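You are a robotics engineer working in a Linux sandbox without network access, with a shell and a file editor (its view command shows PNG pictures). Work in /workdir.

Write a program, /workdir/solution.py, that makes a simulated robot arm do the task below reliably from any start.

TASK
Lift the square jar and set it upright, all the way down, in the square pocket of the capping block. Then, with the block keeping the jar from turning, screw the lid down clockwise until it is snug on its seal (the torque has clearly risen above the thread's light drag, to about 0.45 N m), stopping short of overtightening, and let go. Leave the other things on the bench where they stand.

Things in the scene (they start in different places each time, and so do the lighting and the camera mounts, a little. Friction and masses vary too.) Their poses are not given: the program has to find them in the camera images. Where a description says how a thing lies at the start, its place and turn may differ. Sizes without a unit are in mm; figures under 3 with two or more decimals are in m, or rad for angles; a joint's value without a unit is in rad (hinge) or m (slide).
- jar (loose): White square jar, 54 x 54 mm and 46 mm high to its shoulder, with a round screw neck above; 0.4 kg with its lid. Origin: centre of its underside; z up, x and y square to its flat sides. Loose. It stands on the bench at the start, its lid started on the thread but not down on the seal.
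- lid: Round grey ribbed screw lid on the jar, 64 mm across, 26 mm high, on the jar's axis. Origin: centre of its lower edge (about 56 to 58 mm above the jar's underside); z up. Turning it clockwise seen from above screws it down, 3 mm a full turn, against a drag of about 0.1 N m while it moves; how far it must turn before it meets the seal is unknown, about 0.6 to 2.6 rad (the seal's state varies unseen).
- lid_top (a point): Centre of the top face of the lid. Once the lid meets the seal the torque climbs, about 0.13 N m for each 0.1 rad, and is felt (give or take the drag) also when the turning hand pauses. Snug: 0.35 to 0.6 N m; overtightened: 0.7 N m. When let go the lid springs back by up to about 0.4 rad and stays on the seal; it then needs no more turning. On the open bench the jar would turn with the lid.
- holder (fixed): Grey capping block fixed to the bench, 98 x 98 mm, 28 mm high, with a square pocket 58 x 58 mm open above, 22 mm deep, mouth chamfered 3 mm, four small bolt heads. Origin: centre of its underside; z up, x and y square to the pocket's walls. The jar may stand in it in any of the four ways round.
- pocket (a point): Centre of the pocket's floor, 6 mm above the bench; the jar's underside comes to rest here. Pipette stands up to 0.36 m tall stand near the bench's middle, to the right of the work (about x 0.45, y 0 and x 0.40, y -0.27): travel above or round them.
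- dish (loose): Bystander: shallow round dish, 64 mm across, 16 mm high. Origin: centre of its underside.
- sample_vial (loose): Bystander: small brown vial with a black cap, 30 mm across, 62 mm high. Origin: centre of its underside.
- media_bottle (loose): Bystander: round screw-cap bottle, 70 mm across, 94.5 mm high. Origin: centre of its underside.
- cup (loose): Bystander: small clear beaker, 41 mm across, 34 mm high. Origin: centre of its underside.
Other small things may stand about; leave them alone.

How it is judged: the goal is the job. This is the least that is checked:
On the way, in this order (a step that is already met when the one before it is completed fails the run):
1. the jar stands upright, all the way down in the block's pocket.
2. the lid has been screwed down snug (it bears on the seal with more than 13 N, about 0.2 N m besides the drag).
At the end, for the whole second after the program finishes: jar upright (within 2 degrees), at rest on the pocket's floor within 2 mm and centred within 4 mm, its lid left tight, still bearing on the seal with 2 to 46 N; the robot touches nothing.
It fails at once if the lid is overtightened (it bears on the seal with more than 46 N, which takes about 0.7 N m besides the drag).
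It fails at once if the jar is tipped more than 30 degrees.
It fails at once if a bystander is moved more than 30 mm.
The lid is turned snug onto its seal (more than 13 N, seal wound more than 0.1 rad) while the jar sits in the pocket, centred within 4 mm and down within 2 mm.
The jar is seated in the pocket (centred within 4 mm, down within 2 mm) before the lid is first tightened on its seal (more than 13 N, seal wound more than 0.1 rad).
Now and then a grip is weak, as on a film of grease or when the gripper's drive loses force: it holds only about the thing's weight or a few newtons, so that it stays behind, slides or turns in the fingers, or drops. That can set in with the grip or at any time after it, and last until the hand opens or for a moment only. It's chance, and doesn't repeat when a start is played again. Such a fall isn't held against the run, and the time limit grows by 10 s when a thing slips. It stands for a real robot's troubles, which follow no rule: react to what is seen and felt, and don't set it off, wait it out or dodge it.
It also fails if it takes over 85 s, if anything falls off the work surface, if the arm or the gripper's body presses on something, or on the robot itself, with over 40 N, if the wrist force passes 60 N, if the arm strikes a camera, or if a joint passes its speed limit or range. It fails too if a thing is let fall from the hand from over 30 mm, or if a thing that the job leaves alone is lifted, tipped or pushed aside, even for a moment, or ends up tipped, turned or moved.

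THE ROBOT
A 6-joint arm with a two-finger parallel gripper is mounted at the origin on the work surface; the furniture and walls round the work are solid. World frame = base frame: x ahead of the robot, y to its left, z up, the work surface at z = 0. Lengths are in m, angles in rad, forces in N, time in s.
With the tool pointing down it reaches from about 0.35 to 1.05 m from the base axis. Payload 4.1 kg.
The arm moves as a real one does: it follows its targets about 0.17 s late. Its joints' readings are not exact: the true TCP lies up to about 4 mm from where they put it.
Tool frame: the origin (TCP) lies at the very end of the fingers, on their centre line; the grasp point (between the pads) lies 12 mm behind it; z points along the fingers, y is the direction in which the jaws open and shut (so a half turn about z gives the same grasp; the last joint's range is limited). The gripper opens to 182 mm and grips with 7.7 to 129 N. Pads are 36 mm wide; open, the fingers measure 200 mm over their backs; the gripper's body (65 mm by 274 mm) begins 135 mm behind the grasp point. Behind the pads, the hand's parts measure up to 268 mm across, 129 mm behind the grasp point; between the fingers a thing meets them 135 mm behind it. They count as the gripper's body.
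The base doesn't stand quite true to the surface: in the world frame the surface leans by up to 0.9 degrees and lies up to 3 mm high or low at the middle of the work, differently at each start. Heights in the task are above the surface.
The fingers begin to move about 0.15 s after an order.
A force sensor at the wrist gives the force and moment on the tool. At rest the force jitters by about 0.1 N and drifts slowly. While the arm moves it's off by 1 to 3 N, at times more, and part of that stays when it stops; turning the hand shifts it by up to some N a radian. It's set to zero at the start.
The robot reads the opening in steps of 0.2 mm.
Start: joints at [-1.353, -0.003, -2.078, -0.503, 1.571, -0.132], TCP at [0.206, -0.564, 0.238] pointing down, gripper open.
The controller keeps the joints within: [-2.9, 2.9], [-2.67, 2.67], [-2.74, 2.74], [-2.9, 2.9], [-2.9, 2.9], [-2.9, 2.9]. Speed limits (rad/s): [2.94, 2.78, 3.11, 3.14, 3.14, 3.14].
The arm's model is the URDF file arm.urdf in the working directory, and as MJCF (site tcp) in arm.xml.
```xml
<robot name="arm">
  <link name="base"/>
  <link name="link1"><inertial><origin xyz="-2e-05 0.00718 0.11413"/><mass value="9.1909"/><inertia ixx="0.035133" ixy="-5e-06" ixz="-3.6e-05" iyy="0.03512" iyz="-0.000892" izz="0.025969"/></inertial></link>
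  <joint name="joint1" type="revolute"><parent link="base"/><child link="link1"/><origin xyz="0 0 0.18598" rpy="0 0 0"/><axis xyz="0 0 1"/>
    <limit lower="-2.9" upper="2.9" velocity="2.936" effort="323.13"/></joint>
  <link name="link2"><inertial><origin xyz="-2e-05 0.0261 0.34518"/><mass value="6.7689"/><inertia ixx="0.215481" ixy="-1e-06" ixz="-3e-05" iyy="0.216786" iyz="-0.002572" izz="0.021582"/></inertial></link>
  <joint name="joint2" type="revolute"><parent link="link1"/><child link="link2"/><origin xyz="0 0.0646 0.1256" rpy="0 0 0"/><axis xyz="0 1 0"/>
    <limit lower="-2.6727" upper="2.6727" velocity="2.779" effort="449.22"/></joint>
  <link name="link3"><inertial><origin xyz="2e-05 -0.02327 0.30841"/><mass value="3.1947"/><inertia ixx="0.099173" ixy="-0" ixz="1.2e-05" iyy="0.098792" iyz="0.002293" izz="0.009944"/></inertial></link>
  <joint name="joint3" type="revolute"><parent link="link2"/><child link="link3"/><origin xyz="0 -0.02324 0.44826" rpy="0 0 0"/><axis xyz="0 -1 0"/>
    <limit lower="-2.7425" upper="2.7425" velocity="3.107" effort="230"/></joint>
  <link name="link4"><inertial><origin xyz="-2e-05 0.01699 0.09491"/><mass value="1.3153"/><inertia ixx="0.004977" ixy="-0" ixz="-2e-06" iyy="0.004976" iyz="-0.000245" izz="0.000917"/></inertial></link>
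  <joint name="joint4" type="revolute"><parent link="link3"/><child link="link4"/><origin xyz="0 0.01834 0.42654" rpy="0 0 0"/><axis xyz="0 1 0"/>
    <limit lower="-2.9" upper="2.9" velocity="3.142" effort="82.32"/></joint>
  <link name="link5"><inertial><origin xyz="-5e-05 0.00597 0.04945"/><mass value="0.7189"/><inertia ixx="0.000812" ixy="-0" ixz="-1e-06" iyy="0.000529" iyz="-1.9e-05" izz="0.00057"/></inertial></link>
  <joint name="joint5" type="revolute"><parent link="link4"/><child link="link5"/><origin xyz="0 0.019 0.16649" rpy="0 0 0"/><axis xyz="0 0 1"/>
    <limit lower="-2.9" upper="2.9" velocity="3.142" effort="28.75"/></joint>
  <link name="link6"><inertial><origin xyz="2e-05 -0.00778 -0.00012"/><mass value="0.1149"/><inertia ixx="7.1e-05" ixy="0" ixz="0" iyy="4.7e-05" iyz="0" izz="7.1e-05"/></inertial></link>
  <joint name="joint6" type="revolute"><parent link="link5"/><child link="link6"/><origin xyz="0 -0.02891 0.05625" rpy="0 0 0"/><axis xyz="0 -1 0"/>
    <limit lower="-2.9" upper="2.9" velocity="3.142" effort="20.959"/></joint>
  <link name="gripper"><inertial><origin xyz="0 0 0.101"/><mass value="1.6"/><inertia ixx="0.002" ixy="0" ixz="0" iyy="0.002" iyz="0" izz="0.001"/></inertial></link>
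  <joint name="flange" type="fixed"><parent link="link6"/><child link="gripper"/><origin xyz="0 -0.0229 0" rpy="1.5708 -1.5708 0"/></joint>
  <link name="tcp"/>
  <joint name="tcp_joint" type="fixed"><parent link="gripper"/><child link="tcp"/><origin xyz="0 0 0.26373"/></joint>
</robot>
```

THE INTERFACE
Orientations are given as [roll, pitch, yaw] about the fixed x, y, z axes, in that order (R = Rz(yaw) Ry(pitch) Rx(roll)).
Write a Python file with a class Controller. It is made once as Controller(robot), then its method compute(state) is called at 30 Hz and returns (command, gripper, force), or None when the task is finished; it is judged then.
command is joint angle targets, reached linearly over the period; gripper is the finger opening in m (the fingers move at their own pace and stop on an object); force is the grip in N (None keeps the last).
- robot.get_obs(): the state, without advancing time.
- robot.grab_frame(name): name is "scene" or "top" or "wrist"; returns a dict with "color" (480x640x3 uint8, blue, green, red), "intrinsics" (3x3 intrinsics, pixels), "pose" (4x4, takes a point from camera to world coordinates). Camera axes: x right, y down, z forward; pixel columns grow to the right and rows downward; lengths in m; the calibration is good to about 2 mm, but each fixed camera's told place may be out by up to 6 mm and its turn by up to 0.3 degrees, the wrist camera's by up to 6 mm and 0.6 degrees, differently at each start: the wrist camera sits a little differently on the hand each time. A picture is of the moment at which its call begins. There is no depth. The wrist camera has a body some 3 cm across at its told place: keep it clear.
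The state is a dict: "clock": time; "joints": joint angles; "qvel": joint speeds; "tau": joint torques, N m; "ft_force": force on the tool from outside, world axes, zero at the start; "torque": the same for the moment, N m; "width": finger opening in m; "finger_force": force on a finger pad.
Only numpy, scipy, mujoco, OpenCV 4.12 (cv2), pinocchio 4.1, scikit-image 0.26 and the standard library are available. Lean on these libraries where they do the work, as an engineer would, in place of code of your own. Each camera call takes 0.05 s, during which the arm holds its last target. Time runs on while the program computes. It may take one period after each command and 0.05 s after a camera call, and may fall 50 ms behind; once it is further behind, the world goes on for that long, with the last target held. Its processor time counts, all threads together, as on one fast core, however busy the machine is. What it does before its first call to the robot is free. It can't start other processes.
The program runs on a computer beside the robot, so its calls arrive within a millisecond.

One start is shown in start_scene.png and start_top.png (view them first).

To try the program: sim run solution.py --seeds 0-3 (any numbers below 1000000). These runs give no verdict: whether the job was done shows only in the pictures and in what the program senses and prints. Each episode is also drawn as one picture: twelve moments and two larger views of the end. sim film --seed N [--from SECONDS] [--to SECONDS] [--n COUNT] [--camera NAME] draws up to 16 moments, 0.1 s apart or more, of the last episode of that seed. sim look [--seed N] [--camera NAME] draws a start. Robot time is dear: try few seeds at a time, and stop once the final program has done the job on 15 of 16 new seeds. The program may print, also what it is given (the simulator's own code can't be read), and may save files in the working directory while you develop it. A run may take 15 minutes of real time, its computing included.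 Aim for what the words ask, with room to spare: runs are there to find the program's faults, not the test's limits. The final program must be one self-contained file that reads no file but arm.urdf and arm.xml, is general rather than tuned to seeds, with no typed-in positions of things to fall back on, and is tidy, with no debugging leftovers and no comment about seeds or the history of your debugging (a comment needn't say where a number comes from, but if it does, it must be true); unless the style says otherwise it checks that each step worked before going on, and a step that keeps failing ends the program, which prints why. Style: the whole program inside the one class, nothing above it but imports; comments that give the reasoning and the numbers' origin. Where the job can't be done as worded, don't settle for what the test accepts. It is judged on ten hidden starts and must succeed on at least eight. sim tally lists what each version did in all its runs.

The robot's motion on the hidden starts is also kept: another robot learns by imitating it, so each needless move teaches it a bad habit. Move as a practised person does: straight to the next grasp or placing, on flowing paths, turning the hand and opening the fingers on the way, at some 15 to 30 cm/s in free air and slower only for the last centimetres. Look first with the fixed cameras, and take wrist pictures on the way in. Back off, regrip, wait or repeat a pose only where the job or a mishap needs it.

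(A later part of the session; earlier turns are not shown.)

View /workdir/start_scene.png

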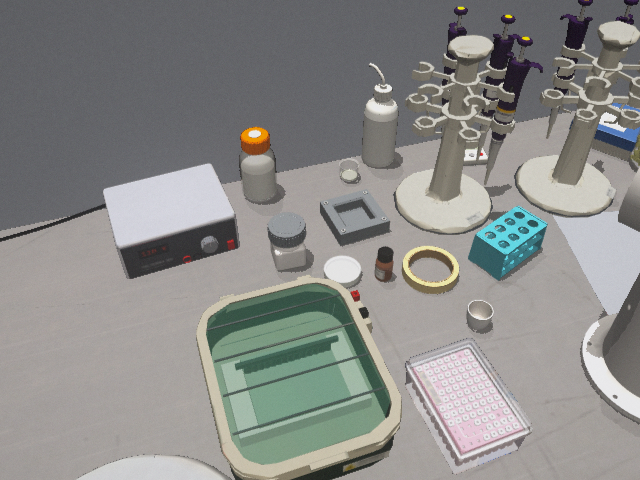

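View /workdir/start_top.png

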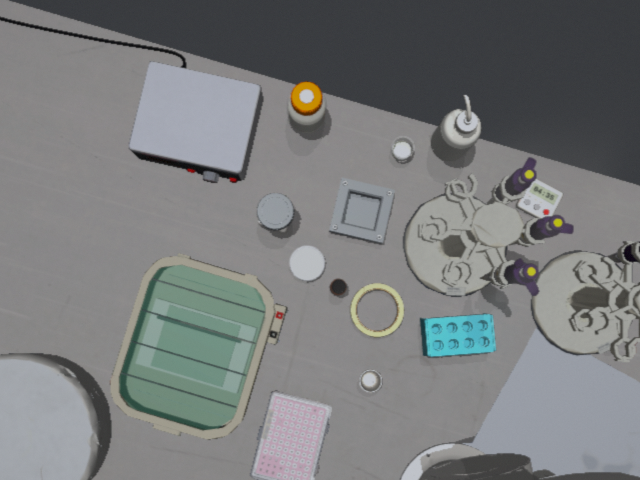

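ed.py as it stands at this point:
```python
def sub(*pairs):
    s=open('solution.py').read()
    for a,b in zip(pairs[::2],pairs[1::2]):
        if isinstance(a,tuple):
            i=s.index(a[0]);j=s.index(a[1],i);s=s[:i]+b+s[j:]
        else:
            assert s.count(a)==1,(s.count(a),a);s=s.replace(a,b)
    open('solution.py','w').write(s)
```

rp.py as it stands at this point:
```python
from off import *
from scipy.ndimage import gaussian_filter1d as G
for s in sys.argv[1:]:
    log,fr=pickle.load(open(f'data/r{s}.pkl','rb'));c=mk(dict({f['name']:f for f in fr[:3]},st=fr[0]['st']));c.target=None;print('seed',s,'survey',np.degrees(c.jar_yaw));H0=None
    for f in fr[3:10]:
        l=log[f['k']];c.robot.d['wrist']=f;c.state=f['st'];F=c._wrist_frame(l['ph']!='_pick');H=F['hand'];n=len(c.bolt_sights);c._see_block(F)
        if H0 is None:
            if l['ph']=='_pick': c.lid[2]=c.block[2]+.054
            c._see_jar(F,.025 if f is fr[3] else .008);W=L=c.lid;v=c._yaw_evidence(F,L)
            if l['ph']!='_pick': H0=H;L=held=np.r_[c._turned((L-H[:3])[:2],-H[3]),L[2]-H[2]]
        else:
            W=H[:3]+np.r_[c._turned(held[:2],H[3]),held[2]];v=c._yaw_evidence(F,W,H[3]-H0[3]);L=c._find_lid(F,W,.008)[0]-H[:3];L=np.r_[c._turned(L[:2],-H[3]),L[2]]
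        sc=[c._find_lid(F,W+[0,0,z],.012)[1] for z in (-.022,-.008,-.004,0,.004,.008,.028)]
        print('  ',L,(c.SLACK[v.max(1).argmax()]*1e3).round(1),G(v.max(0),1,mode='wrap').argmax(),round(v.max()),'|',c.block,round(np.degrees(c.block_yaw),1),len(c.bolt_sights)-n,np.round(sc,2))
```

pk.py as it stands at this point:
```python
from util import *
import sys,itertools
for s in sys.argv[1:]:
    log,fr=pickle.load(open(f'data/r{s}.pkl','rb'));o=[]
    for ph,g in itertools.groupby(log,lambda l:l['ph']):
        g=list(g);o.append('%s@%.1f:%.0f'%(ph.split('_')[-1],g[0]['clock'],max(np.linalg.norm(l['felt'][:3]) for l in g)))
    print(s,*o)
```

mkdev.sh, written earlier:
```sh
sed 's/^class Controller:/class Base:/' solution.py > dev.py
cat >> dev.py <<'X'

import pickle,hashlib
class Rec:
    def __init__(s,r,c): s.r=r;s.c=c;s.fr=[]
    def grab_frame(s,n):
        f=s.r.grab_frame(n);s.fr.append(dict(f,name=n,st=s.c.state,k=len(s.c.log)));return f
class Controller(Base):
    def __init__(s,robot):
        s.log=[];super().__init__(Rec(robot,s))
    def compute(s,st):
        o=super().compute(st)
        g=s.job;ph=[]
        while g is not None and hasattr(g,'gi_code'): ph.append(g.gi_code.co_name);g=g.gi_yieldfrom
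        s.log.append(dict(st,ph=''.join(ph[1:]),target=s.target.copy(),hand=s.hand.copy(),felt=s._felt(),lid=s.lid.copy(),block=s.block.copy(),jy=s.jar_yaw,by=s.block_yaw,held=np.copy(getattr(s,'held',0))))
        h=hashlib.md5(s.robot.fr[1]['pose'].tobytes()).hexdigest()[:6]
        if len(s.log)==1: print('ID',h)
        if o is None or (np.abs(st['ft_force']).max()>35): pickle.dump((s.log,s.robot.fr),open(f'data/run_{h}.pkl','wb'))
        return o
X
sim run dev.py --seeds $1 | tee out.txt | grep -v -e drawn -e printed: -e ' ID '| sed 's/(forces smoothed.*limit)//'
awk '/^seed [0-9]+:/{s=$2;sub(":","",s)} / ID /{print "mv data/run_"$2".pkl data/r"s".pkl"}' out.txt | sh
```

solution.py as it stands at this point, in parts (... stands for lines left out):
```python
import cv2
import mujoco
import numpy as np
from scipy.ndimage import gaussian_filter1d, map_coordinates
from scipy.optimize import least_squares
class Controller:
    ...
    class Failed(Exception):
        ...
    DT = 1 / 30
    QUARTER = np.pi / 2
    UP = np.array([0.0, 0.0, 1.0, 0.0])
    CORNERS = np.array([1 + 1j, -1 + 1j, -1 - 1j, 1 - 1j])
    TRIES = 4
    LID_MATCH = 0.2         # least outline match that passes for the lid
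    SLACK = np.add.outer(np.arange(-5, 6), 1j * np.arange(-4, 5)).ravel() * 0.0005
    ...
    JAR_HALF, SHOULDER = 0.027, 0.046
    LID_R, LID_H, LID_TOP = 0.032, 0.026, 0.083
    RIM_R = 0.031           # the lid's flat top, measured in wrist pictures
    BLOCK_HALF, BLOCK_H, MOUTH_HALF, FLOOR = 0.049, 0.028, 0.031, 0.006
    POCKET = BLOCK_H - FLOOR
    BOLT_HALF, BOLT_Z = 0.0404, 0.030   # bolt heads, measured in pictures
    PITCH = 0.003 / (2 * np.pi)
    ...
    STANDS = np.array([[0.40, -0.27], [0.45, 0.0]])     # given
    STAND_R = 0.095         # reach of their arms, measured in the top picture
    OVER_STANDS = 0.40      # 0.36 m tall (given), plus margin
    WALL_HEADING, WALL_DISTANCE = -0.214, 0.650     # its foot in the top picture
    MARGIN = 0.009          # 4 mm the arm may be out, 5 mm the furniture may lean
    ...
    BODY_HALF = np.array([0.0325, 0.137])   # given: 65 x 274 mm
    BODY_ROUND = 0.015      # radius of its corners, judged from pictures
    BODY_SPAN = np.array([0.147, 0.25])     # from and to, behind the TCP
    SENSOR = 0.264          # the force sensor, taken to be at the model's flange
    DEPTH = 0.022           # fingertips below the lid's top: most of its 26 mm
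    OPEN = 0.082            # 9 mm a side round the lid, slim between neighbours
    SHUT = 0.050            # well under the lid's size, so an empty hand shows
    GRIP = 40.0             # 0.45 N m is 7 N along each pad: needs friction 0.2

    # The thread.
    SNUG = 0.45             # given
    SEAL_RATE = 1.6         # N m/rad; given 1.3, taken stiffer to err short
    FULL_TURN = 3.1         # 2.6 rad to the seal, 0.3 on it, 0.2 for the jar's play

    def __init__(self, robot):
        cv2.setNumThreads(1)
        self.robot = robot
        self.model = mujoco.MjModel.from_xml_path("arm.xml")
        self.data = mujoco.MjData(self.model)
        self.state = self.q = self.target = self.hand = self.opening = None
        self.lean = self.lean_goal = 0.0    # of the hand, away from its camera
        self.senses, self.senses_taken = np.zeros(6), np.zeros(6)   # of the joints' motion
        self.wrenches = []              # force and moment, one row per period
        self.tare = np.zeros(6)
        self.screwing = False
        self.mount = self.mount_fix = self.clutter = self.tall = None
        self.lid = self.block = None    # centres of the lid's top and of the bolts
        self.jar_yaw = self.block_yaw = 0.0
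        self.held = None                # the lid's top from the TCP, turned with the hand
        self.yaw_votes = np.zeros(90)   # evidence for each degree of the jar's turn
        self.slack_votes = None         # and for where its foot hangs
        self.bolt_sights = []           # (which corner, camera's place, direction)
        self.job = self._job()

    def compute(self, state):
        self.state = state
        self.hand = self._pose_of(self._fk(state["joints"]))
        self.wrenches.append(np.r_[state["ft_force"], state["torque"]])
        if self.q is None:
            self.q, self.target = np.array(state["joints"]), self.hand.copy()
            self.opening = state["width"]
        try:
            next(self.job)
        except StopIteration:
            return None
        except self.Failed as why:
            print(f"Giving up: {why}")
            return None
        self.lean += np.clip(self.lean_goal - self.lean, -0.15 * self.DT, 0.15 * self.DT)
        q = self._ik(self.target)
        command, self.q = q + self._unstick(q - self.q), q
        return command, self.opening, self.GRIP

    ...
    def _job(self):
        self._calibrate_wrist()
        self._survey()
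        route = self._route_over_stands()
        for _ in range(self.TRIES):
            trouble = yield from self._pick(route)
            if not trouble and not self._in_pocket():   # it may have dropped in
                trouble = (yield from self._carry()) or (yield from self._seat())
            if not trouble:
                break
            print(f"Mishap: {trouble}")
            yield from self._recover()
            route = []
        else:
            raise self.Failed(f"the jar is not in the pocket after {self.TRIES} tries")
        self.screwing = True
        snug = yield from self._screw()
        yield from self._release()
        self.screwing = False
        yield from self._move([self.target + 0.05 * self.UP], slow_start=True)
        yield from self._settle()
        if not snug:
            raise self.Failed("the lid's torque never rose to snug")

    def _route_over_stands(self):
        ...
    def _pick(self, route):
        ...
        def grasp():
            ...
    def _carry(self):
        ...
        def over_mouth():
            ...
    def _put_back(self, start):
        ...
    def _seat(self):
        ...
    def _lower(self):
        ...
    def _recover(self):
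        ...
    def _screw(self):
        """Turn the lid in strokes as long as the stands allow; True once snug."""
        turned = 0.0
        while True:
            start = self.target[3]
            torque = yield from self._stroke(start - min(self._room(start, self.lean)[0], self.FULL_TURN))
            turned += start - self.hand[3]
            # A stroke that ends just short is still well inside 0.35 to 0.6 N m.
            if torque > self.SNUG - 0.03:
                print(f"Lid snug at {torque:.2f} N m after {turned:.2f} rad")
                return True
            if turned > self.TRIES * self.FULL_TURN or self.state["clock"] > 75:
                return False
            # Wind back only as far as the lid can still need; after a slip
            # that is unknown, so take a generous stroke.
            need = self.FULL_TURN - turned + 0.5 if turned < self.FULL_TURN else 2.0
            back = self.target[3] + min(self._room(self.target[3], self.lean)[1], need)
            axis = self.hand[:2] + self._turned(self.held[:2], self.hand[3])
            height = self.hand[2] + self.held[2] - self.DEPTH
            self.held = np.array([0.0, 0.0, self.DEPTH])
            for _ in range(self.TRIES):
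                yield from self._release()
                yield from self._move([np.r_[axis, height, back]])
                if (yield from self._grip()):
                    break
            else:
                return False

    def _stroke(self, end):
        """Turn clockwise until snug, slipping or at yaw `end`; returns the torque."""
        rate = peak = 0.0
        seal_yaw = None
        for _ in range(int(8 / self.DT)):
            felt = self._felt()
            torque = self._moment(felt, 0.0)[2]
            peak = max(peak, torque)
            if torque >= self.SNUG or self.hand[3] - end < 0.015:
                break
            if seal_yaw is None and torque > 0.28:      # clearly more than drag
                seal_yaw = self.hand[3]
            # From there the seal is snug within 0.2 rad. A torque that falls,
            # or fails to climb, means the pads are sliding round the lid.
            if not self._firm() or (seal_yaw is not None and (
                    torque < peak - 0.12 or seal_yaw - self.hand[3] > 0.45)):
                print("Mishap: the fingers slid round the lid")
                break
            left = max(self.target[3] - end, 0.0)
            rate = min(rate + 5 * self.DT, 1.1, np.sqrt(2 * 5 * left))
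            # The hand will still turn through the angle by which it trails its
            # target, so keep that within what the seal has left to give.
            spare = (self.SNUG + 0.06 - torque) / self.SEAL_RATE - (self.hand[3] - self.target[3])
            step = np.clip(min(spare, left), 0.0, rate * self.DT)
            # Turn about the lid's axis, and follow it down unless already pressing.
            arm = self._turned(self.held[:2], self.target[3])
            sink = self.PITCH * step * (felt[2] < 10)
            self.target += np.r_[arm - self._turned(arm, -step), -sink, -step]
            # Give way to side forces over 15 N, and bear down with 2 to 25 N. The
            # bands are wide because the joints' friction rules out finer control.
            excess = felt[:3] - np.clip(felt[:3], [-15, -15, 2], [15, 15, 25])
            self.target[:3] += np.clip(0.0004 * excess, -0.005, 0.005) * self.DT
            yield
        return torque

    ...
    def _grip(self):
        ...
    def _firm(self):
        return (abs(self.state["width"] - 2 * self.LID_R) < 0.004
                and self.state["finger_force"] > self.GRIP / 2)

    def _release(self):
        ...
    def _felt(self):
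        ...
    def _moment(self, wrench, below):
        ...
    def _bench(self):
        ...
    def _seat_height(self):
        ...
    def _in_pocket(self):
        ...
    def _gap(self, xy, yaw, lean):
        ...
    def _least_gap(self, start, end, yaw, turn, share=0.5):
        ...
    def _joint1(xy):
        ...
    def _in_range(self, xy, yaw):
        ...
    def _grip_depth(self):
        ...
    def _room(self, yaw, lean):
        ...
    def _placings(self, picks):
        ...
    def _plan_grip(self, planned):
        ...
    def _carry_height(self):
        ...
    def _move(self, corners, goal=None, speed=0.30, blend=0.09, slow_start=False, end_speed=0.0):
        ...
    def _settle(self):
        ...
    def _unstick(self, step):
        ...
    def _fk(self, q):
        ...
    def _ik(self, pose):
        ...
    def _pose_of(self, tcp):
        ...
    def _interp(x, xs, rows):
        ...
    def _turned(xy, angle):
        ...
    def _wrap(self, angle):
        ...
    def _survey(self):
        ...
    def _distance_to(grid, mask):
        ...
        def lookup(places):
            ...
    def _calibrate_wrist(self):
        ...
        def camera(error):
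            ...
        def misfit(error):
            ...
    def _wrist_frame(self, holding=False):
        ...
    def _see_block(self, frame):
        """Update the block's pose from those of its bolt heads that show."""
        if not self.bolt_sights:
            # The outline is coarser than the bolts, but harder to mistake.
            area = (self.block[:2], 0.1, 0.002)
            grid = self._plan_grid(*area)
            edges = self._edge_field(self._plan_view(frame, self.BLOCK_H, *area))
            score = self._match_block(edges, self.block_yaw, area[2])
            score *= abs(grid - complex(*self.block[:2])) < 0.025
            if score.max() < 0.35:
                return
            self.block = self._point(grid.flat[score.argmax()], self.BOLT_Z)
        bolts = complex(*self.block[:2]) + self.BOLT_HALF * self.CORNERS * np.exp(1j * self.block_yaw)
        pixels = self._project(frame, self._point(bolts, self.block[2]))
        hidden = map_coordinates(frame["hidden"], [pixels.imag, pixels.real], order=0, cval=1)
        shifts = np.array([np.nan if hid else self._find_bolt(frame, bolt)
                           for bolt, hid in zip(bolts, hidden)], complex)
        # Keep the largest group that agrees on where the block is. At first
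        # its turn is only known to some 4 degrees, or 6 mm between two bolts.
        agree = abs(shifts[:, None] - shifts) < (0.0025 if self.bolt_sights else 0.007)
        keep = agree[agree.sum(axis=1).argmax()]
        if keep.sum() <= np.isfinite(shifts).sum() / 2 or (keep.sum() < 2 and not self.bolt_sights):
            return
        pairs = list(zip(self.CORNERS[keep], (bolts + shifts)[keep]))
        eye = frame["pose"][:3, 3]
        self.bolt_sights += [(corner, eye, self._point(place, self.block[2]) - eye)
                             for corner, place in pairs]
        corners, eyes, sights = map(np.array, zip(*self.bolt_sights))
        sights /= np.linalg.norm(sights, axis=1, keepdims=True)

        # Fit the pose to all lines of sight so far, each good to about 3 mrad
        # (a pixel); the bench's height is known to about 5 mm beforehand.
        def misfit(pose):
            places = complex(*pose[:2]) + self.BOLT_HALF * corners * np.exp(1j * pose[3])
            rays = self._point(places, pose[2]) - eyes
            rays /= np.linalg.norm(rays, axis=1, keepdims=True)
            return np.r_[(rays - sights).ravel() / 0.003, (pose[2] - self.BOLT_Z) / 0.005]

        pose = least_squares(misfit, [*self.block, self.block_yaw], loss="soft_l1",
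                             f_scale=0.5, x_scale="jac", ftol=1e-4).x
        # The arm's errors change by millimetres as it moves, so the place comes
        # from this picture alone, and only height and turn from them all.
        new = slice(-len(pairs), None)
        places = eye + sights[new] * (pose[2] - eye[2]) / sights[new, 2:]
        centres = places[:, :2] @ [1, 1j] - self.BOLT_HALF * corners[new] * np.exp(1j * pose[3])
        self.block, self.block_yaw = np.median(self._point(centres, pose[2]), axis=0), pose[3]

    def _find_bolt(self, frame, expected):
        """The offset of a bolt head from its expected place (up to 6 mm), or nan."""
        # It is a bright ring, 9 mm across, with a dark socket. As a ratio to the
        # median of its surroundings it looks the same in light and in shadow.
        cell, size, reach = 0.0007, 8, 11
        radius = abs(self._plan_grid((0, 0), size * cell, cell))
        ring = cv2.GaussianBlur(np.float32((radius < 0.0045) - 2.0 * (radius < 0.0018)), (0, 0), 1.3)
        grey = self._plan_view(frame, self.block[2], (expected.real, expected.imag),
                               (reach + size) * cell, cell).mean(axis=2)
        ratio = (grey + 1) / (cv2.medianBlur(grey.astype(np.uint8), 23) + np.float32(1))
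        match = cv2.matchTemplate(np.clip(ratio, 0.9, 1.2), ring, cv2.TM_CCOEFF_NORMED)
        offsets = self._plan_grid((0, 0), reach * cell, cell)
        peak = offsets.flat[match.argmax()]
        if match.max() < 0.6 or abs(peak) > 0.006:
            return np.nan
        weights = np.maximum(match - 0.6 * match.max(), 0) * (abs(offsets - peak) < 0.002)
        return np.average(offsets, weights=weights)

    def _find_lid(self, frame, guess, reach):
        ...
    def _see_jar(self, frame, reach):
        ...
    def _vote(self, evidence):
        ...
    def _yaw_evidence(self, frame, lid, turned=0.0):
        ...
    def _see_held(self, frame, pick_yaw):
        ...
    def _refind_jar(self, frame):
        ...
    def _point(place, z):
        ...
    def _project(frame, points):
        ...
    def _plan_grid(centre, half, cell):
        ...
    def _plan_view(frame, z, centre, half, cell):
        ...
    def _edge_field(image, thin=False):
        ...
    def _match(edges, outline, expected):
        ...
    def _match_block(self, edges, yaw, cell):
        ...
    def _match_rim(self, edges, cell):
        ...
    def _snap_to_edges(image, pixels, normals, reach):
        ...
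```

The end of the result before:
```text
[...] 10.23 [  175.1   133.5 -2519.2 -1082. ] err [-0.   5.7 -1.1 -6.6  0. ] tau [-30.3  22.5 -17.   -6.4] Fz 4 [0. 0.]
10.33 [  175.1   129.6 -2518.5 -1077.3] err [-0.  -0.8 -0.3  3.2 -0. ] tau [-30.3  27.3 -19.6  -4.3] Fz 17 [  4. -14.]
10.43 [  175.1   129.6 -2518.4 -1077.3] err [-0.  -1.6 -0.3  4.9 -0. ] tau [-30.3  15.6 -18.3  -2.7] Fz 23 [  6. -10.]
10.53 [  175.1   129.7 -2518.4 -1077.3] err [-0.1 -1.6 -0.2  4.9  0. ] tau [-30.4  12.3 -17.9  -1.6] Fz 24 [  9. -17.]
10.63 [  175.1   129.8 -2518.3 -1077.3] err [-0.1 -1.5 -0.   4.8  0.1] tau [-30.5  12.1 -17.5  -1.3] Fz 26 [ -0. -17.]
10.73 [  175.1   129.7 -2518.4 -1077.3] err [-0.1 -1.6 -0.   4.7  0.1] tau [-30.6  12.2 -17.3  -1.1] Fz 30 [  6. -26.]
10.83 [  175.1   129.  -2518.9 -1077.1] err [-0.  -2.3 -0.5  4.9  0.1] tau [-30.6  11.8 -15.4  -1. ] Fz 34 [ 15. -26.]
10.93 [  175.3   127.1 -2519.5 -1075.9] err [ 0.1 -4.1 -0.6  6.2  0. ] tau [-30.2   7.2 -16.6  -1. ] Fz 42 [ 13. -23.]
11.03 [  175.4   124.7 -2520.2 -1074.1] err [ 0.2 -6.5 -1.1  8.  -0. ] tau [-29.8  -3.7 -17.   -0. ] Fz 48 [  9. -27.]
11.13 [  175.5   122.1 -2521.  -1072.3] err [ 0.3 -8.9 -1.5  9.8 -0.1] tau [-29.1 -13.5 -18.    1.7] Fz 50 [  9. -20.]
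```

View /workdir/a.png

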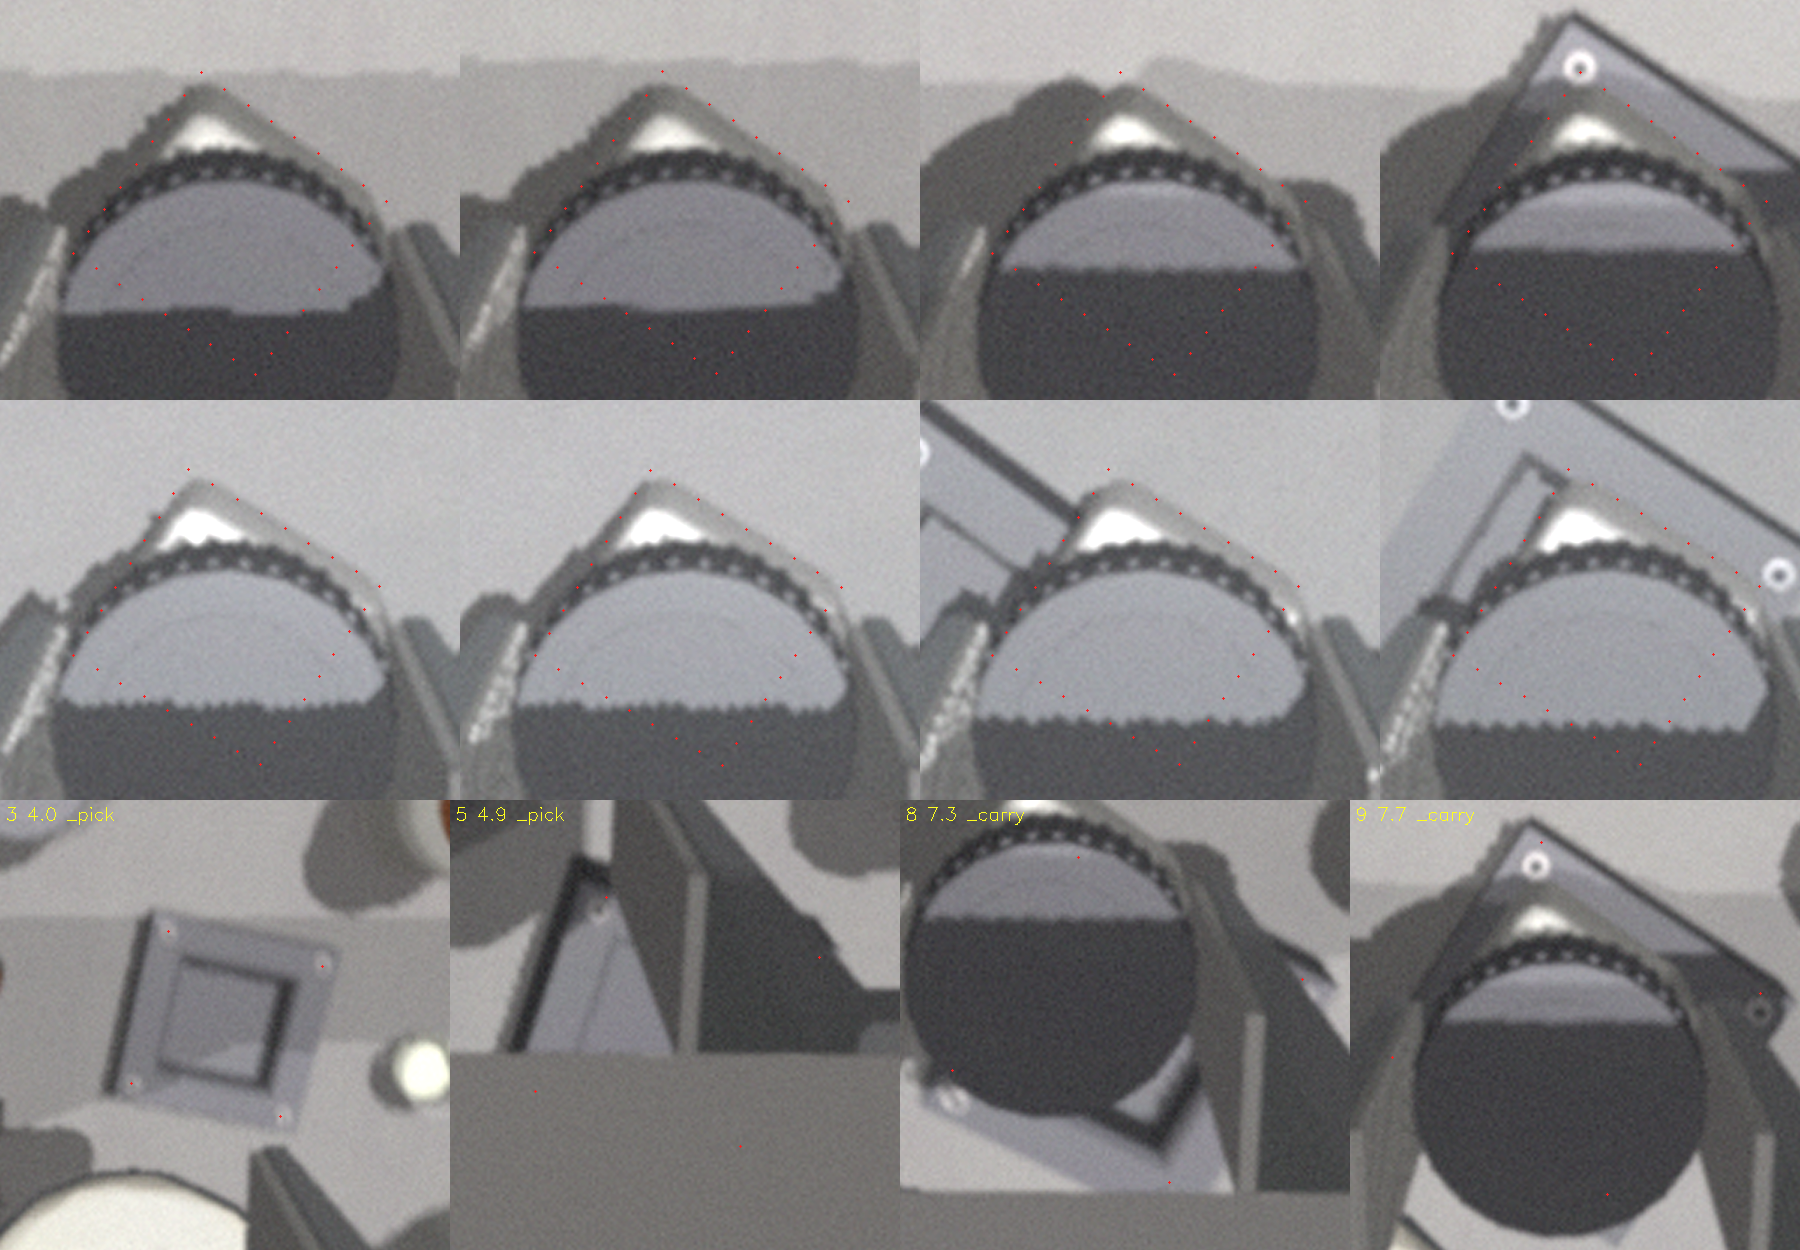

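```bash
cd /workdir; python3 - <<'E'
from ed import sub
sub(("        if not self.bolt_sights:\n            # The outline","        bolts = complex"),'''        if not self.outlined:
            # The outline is coarser than the bolts, but harder to mistake.
            area = (self.block[:2], 0.1, 0.0015)
            grid = self._plan_grid(*area)
            edges = self._edge_field(self._plan_view(frame, self.BLOCK_H, *area), thin=True)
            yaws = self.block_yaw + np.radians(np.arange(-4, 5, 2))
            scores = np.array([self._match_block(edges, yaw, area[2]) for yaw in yaws])
            scores *= abs(grid - complex(*self.block[:2])) < 0.025
            k, row, col = np.unravel_index(scores.argmax(), scores.shape)
            if scores.max() < 0.25:
                return
            self.block, self.block_yaw = self._point(grid[row, col], self.BOLT_Z), yaws[k]
            self.outlined = True
''',
'''        if keep.sum() <= np.isfinite(shifts).sum() / 2 or (keep.sum() < 2 and not self.bolt_sights):''','''        if keep.sum() <= np.isfinite(shifts).sum() / 2:''',
"        self.bolt_sights = []  ","        self.outlined = False           # whether the wrist camera has found the block\n        self.bolt_sights = []  ",
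"(up to 6 mm)","(up to 7 mm)","0.0007, 8, 11","0.0007, 8, 12","abs(peak) > 0.006","abs(peak) > 0.007",
"        ring = cv2.GaussianBlur(np.float32((radius < 0.0045) - 2.0 * (radius < 0.0018)), (0, 0), 1.3)\n",
'''        pixel = (frame["pose"][2, 3] - self.block[2]) / frame["intrinsics"][0, 0]
        ring = np.float32((radius < 0.0045) - 1.7 * (radius < 0.0018))
        ring = cv2.GaussianBlur(ring, (0, 0), pixel / cell)     # the lens blurs by about a pixel
''',
"(pose[2] - self.BOLT_Z) / 0.005]","(pose[2] - self.BOLT_Z) / 0.005,\n                         (pose[3] - self.block_yaw) / 0.1]",
"return command, self.opening, self.GRIP","return command, self.opening, self.grip",
"        self.screwing = False\n        self.mount","        self.grip = self.CARRY_GRIP\n        self.screwing = False\n        self.mount",
("    GRIP = 40.0","\n\n    # The thread"),'''    CARRY_GRIP = 40.0       # ten times the jar's weight, so it does not swing
    TURN_GRIP = 14.0        # for the drag, about 3 N along each pad''',
"self.GRIP / 2","self.grip / 2",
"        turned = 0.0\n        while","        turned = 0.0\n        self.grip = self.TURN_GRIP\n        while",
("            # Turn about the lid's axis","            yield\n        return torque"),'''            # Turn about the lid's axis, and follow it down the thread: not while
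            # pressing on it, and twice as fast if the jar begins to hang.
            arm = self._turned(self.held[:2], self.target[3])
            sink = self.PITCH * step * np.interp(felt[2], [0, 10], [2, 0])
            self.target += np.r_[arm - self._turned(arm, -step), -sink, -step]
            # Grip no harder than the torque needs (24 N when snug, enough for a
            # friction of 0.3), so the pads give before the stiff arm can strain.
            self.grip = max(self.grip, self.TURN_GRIP + 40 * (torque - 0.2))
''',
'''                print("Mishap: the fingers slid round the lid")
''','''                print("Mishap: the fingers slid round the lid")
                self.grip = min(self.grip + 6, self.CARRY_GRIP)
''')
E
sed -i 's/^sim run/rm -f data\/tick*; sim run/' mkdev.sh; python3 rp.py 100 3 4 101 102 103 104 105 106 107 23| grep -o -e '^seed.*' -e '| [^]]*] [0-9.-]* [0-9]' | paste - - - - - - - - | sed 's/  */ /g;s/0\.//g'; bash mkdev.sh 100,108,31,109-113; python3 pk.py 100 108 31 $(seq 109 113)
```

```text
seed 100 survey 51.0	| [521 1722 0276] 79 4	| [521 1726 0261] 77 1	| [521 1726 0261] 77 0	| [521 1726 0261] 77 0	| [521 1726 0261] 77 0	| [521 1726 0261] 77 0	| [5215 1678 0229] 71.0 1
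seed 3 survey 42.0	| [5067 3111 03 ] 3.0 1	| [5067 3111 03 ] 3.0 0	| [5034 3099 0284] 6.9 1	| [5005 307 0272] 3.6 1	| [5012 3057 0296] 3.0 3	| [5017 305 0306] 3.0 1	| [501 3053 0306] 3.1 1
seed 4 survey 48.00000000000001	| [4912 158 0302] 72.2 3	| [4903 1583 0319] 72.3 4	| [4903 1583 0319] 72.3 0	| [4903 1583 0319] 72.3 0	| [4903 1583 0319] 72.3 0	| [4903 1583 0319] 72.3 0	| [4911 1567 0307] 72.4 1
seed 101 survey 16.0	| [4854 3162 0296] 3.3 4	| [4847 3165 0291] 3.3 4	| [4841 3166 029 ] 3.3 4	| [4838 3165 029 ] 3.3 4	| [4837 3165 0286] 3.3 4	| [4827 3167 0284] 3.4 2	| [4819 3167 028 ] 3.4 3
seed 102 survey 73.0	| [4777 1983 0297] 81.6 4	| [4767 1991 0287] 81.5 4	| [476 1996 0277] 81.6 4	| [4761 1997 0278] 81.6 4	| [4762 1997 028 ] 81.6 4	| [4769 1991 028 ] 81.5 2	| [4771 1988 0277] 81.5 3
seed 103 survey 29.999999999999996	| [4819 3725 0301] 14.0 4	| [4813 3725 0302] 14.0 4	| [4808 3725 03 ] 14.0 4	| [4807 3723 0297] 14.0 3	| [4807 3723 0295] 14.0 3	| [4791 3731 029 ] 14.1 3	| [4783 3732 0287] 14.2 3
seed 104 survey 57.00000000000001	| [5558 2202 0304] 74.6 4	| [5558 2202 0304] 74.6 0	| [5531 2206 03 ] 74.8 1	| [5531 2206 03 ] 74.8 0	| [5531 2205 0295] 75.4 1	| [5531 2205 0295] 75.4 0	| [5551 2214 0306] 74.8 3
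seed 105 survey 76.0	| [5331 2205 031 ] -4 3	| [5312 2203 0313] -5 2	| [5303 2195 0316] 3 1	| [5303 2195 0316] 3 0	| [5303 2195 0316] 3 0	| [5302 2194 0339] 4 1	| [5313 2189 0327] -0 2
seed 106 survey 65.0	| [4939 3138 0302] -2.0 4	| [4934 3135 0309] -2.0 3	| [4933 3125 0324] -2.0 3	| [4933 3121 0324] -2.1 3	| [4932 3116 0324] -2.0 3	| [492 3117 0326] -1.9 2	| [4913 3115 0328] -1.9 3
seed 107 survey 19.0	| [5071 1707 0311] 8.8 4	| [5063 1708 0308] 8.9 4	| [5059 1706 0305] 9.0 2	| [5059 1706 0305] 9.0 0	| [5059 1706 0305] 9.0 0	| [5059 1706 0305] 9.0 0	| [5071 1701 0296] 8.9 2
seed 23 survey 24.000000000000004	| [5064 1695 0314] 74.2 4	| [5052 1703 0333] 74.0 4	| [5046 1706 0334] 74.2 2	| [5046 1706 0334] 74.2 0	| [5046 1706 0334] 74.2 0	| [5046 1706 0334] 74.2 0	| [5071 17 0338] 74.1 1
seed 100: ran (17.11 s, 0.14 s of it while the program computed)
  peaks : {'wrist_N': 22.64, 'joint_speed': 0.62}
    Jar seated, +3.9 mm from the expected height
    Lid snug at 0.45 N m after 2.80 rad
seed 108: ran (16.99 s, 0.12 s of it while the program computed)
  peaks : {'wrist_N': 43.53, 'joint_speed': 0.59}
    Jar seated, -3.1 mm from the expected height
    Lid snug at 0.46 N m after 1.87 rad
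seed 31: ran (15.04 s, 0.14 s of it while the program computed)
  peaks : {'wrist_N': 38.39, 'joint_speed': 0.35}
    Jar seated, -1.5 mm from the expected height
    Lid snug at 0.45 N m after 2.13 rad
seed 109: ran (14.82 s, 0.15 s of it while the program computed)
  peaks : {'wrist_N': 17.09, 'joint_speed': 0.35}
    Jar seated, -1.3 mm from the expected height
    Lid snug at 0.46 N m after 2.22 rad
seed 110: ran (14.37 s, 0.14 s of it while the program computed)
  peaks : {'wrist_N': 17.37, 'joint_speed': 0.39}
    Jar seated, -0.3 mm from the expected height
    Lid snug at 0.45 N m after 2.14 rad
seed 111: ran (16.97 s, 0.13 s of it while the program computed)
  peaks : {'wrist_N': 23.46, 'joint_speed': 0.63}
    Jar seated, -1.1 mm from the expected height
    Lid snug at 0.46 N m after 2.03 rad
seed 112: ran (14.27 s, 0.14 s of it while the program computed)
  peaks : {'wrist_N': 29.11, 'joint_speed': 0.35}
    Jar seated, +0.5 mm from the expected height
    Lid snug at 0.45 N m after 1.26 rad
seed 113: ran (16.37 s, 0.13 s of it while the program computed)
  peaks : {'wrist_N': 33.87, 'joint_speed': 0.6}
    Jar seated, -1.1 mm from the expected height
    Lid snug at 0.46 N m after 1.80 rad
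8 run
100 pick@0.0:4 grip@5.7:2 carry@6.1:5 lower@8.0:4 stroke@9.3:23 release@11.1:19 move@11.3:6 grip@12.5:3 stroke@12.8:12 release@14.7:10 move@14.9:3 settle@15.6:2 @15.8:2
108 pick@0.0:3 grip@6.0:2 carry@6.3:6 lower@8.3:5 stroke@10.3:44 release@11.8:39 move@12.0:12 grip@13.1:2 stroke@13.4:33 release@14.6:34 move@14.8:12 settle@15.5:1 @15.7:1
31 pick@0.0:3 grip@6.1:2 carry@6.4:7 lower@8.3:5 stroke@10.1:39 release@12.7:22 move@12.9:8 settle@13.5:2 @13.7:2
109 pick@0.0:3 grip@5.9:2 carry@6.2:6 lower@8.1:5 stroke@9.9:17 release@12.4:14 move@12.7:5 settle@13.3:2 @13.5:2
110 pick@0.0:5 grip@5.6:2 carry@6.0:5 lower@7.9:4 stroke@9.6:18 release@12.0:8 move@12.2:4 settle@12.9:3 @13.1:3
111 pick@0.0:4 grip@5.8:1 carry@6.1:6 lower@8.0:5 stroke@10.0:24 release@11.9:10 move@12.1:3 grip@13.4:1 stroke@13.7:22 release@14.6:23 move@14.8:8 settle@15.5:1 @15.7:1
112 pick@0.0:2 grip@6.3:2 carry@6.6:6 lower@8.5:5 stroke@10.2:30 release@11.9:9 move@12.1:3 settle@12.8:1 @13.0:1
113 pick@0.0:4 grip@5.7:3 carry@6.0:6 lower@8.0:5 stroke@9.9:18 release@11.3:16 move@11.5:6 grip@12.6:4 stroke@12.9:34 release@14.0:34 move@14.2:12 settle@14.9:1 @15.1:1
```

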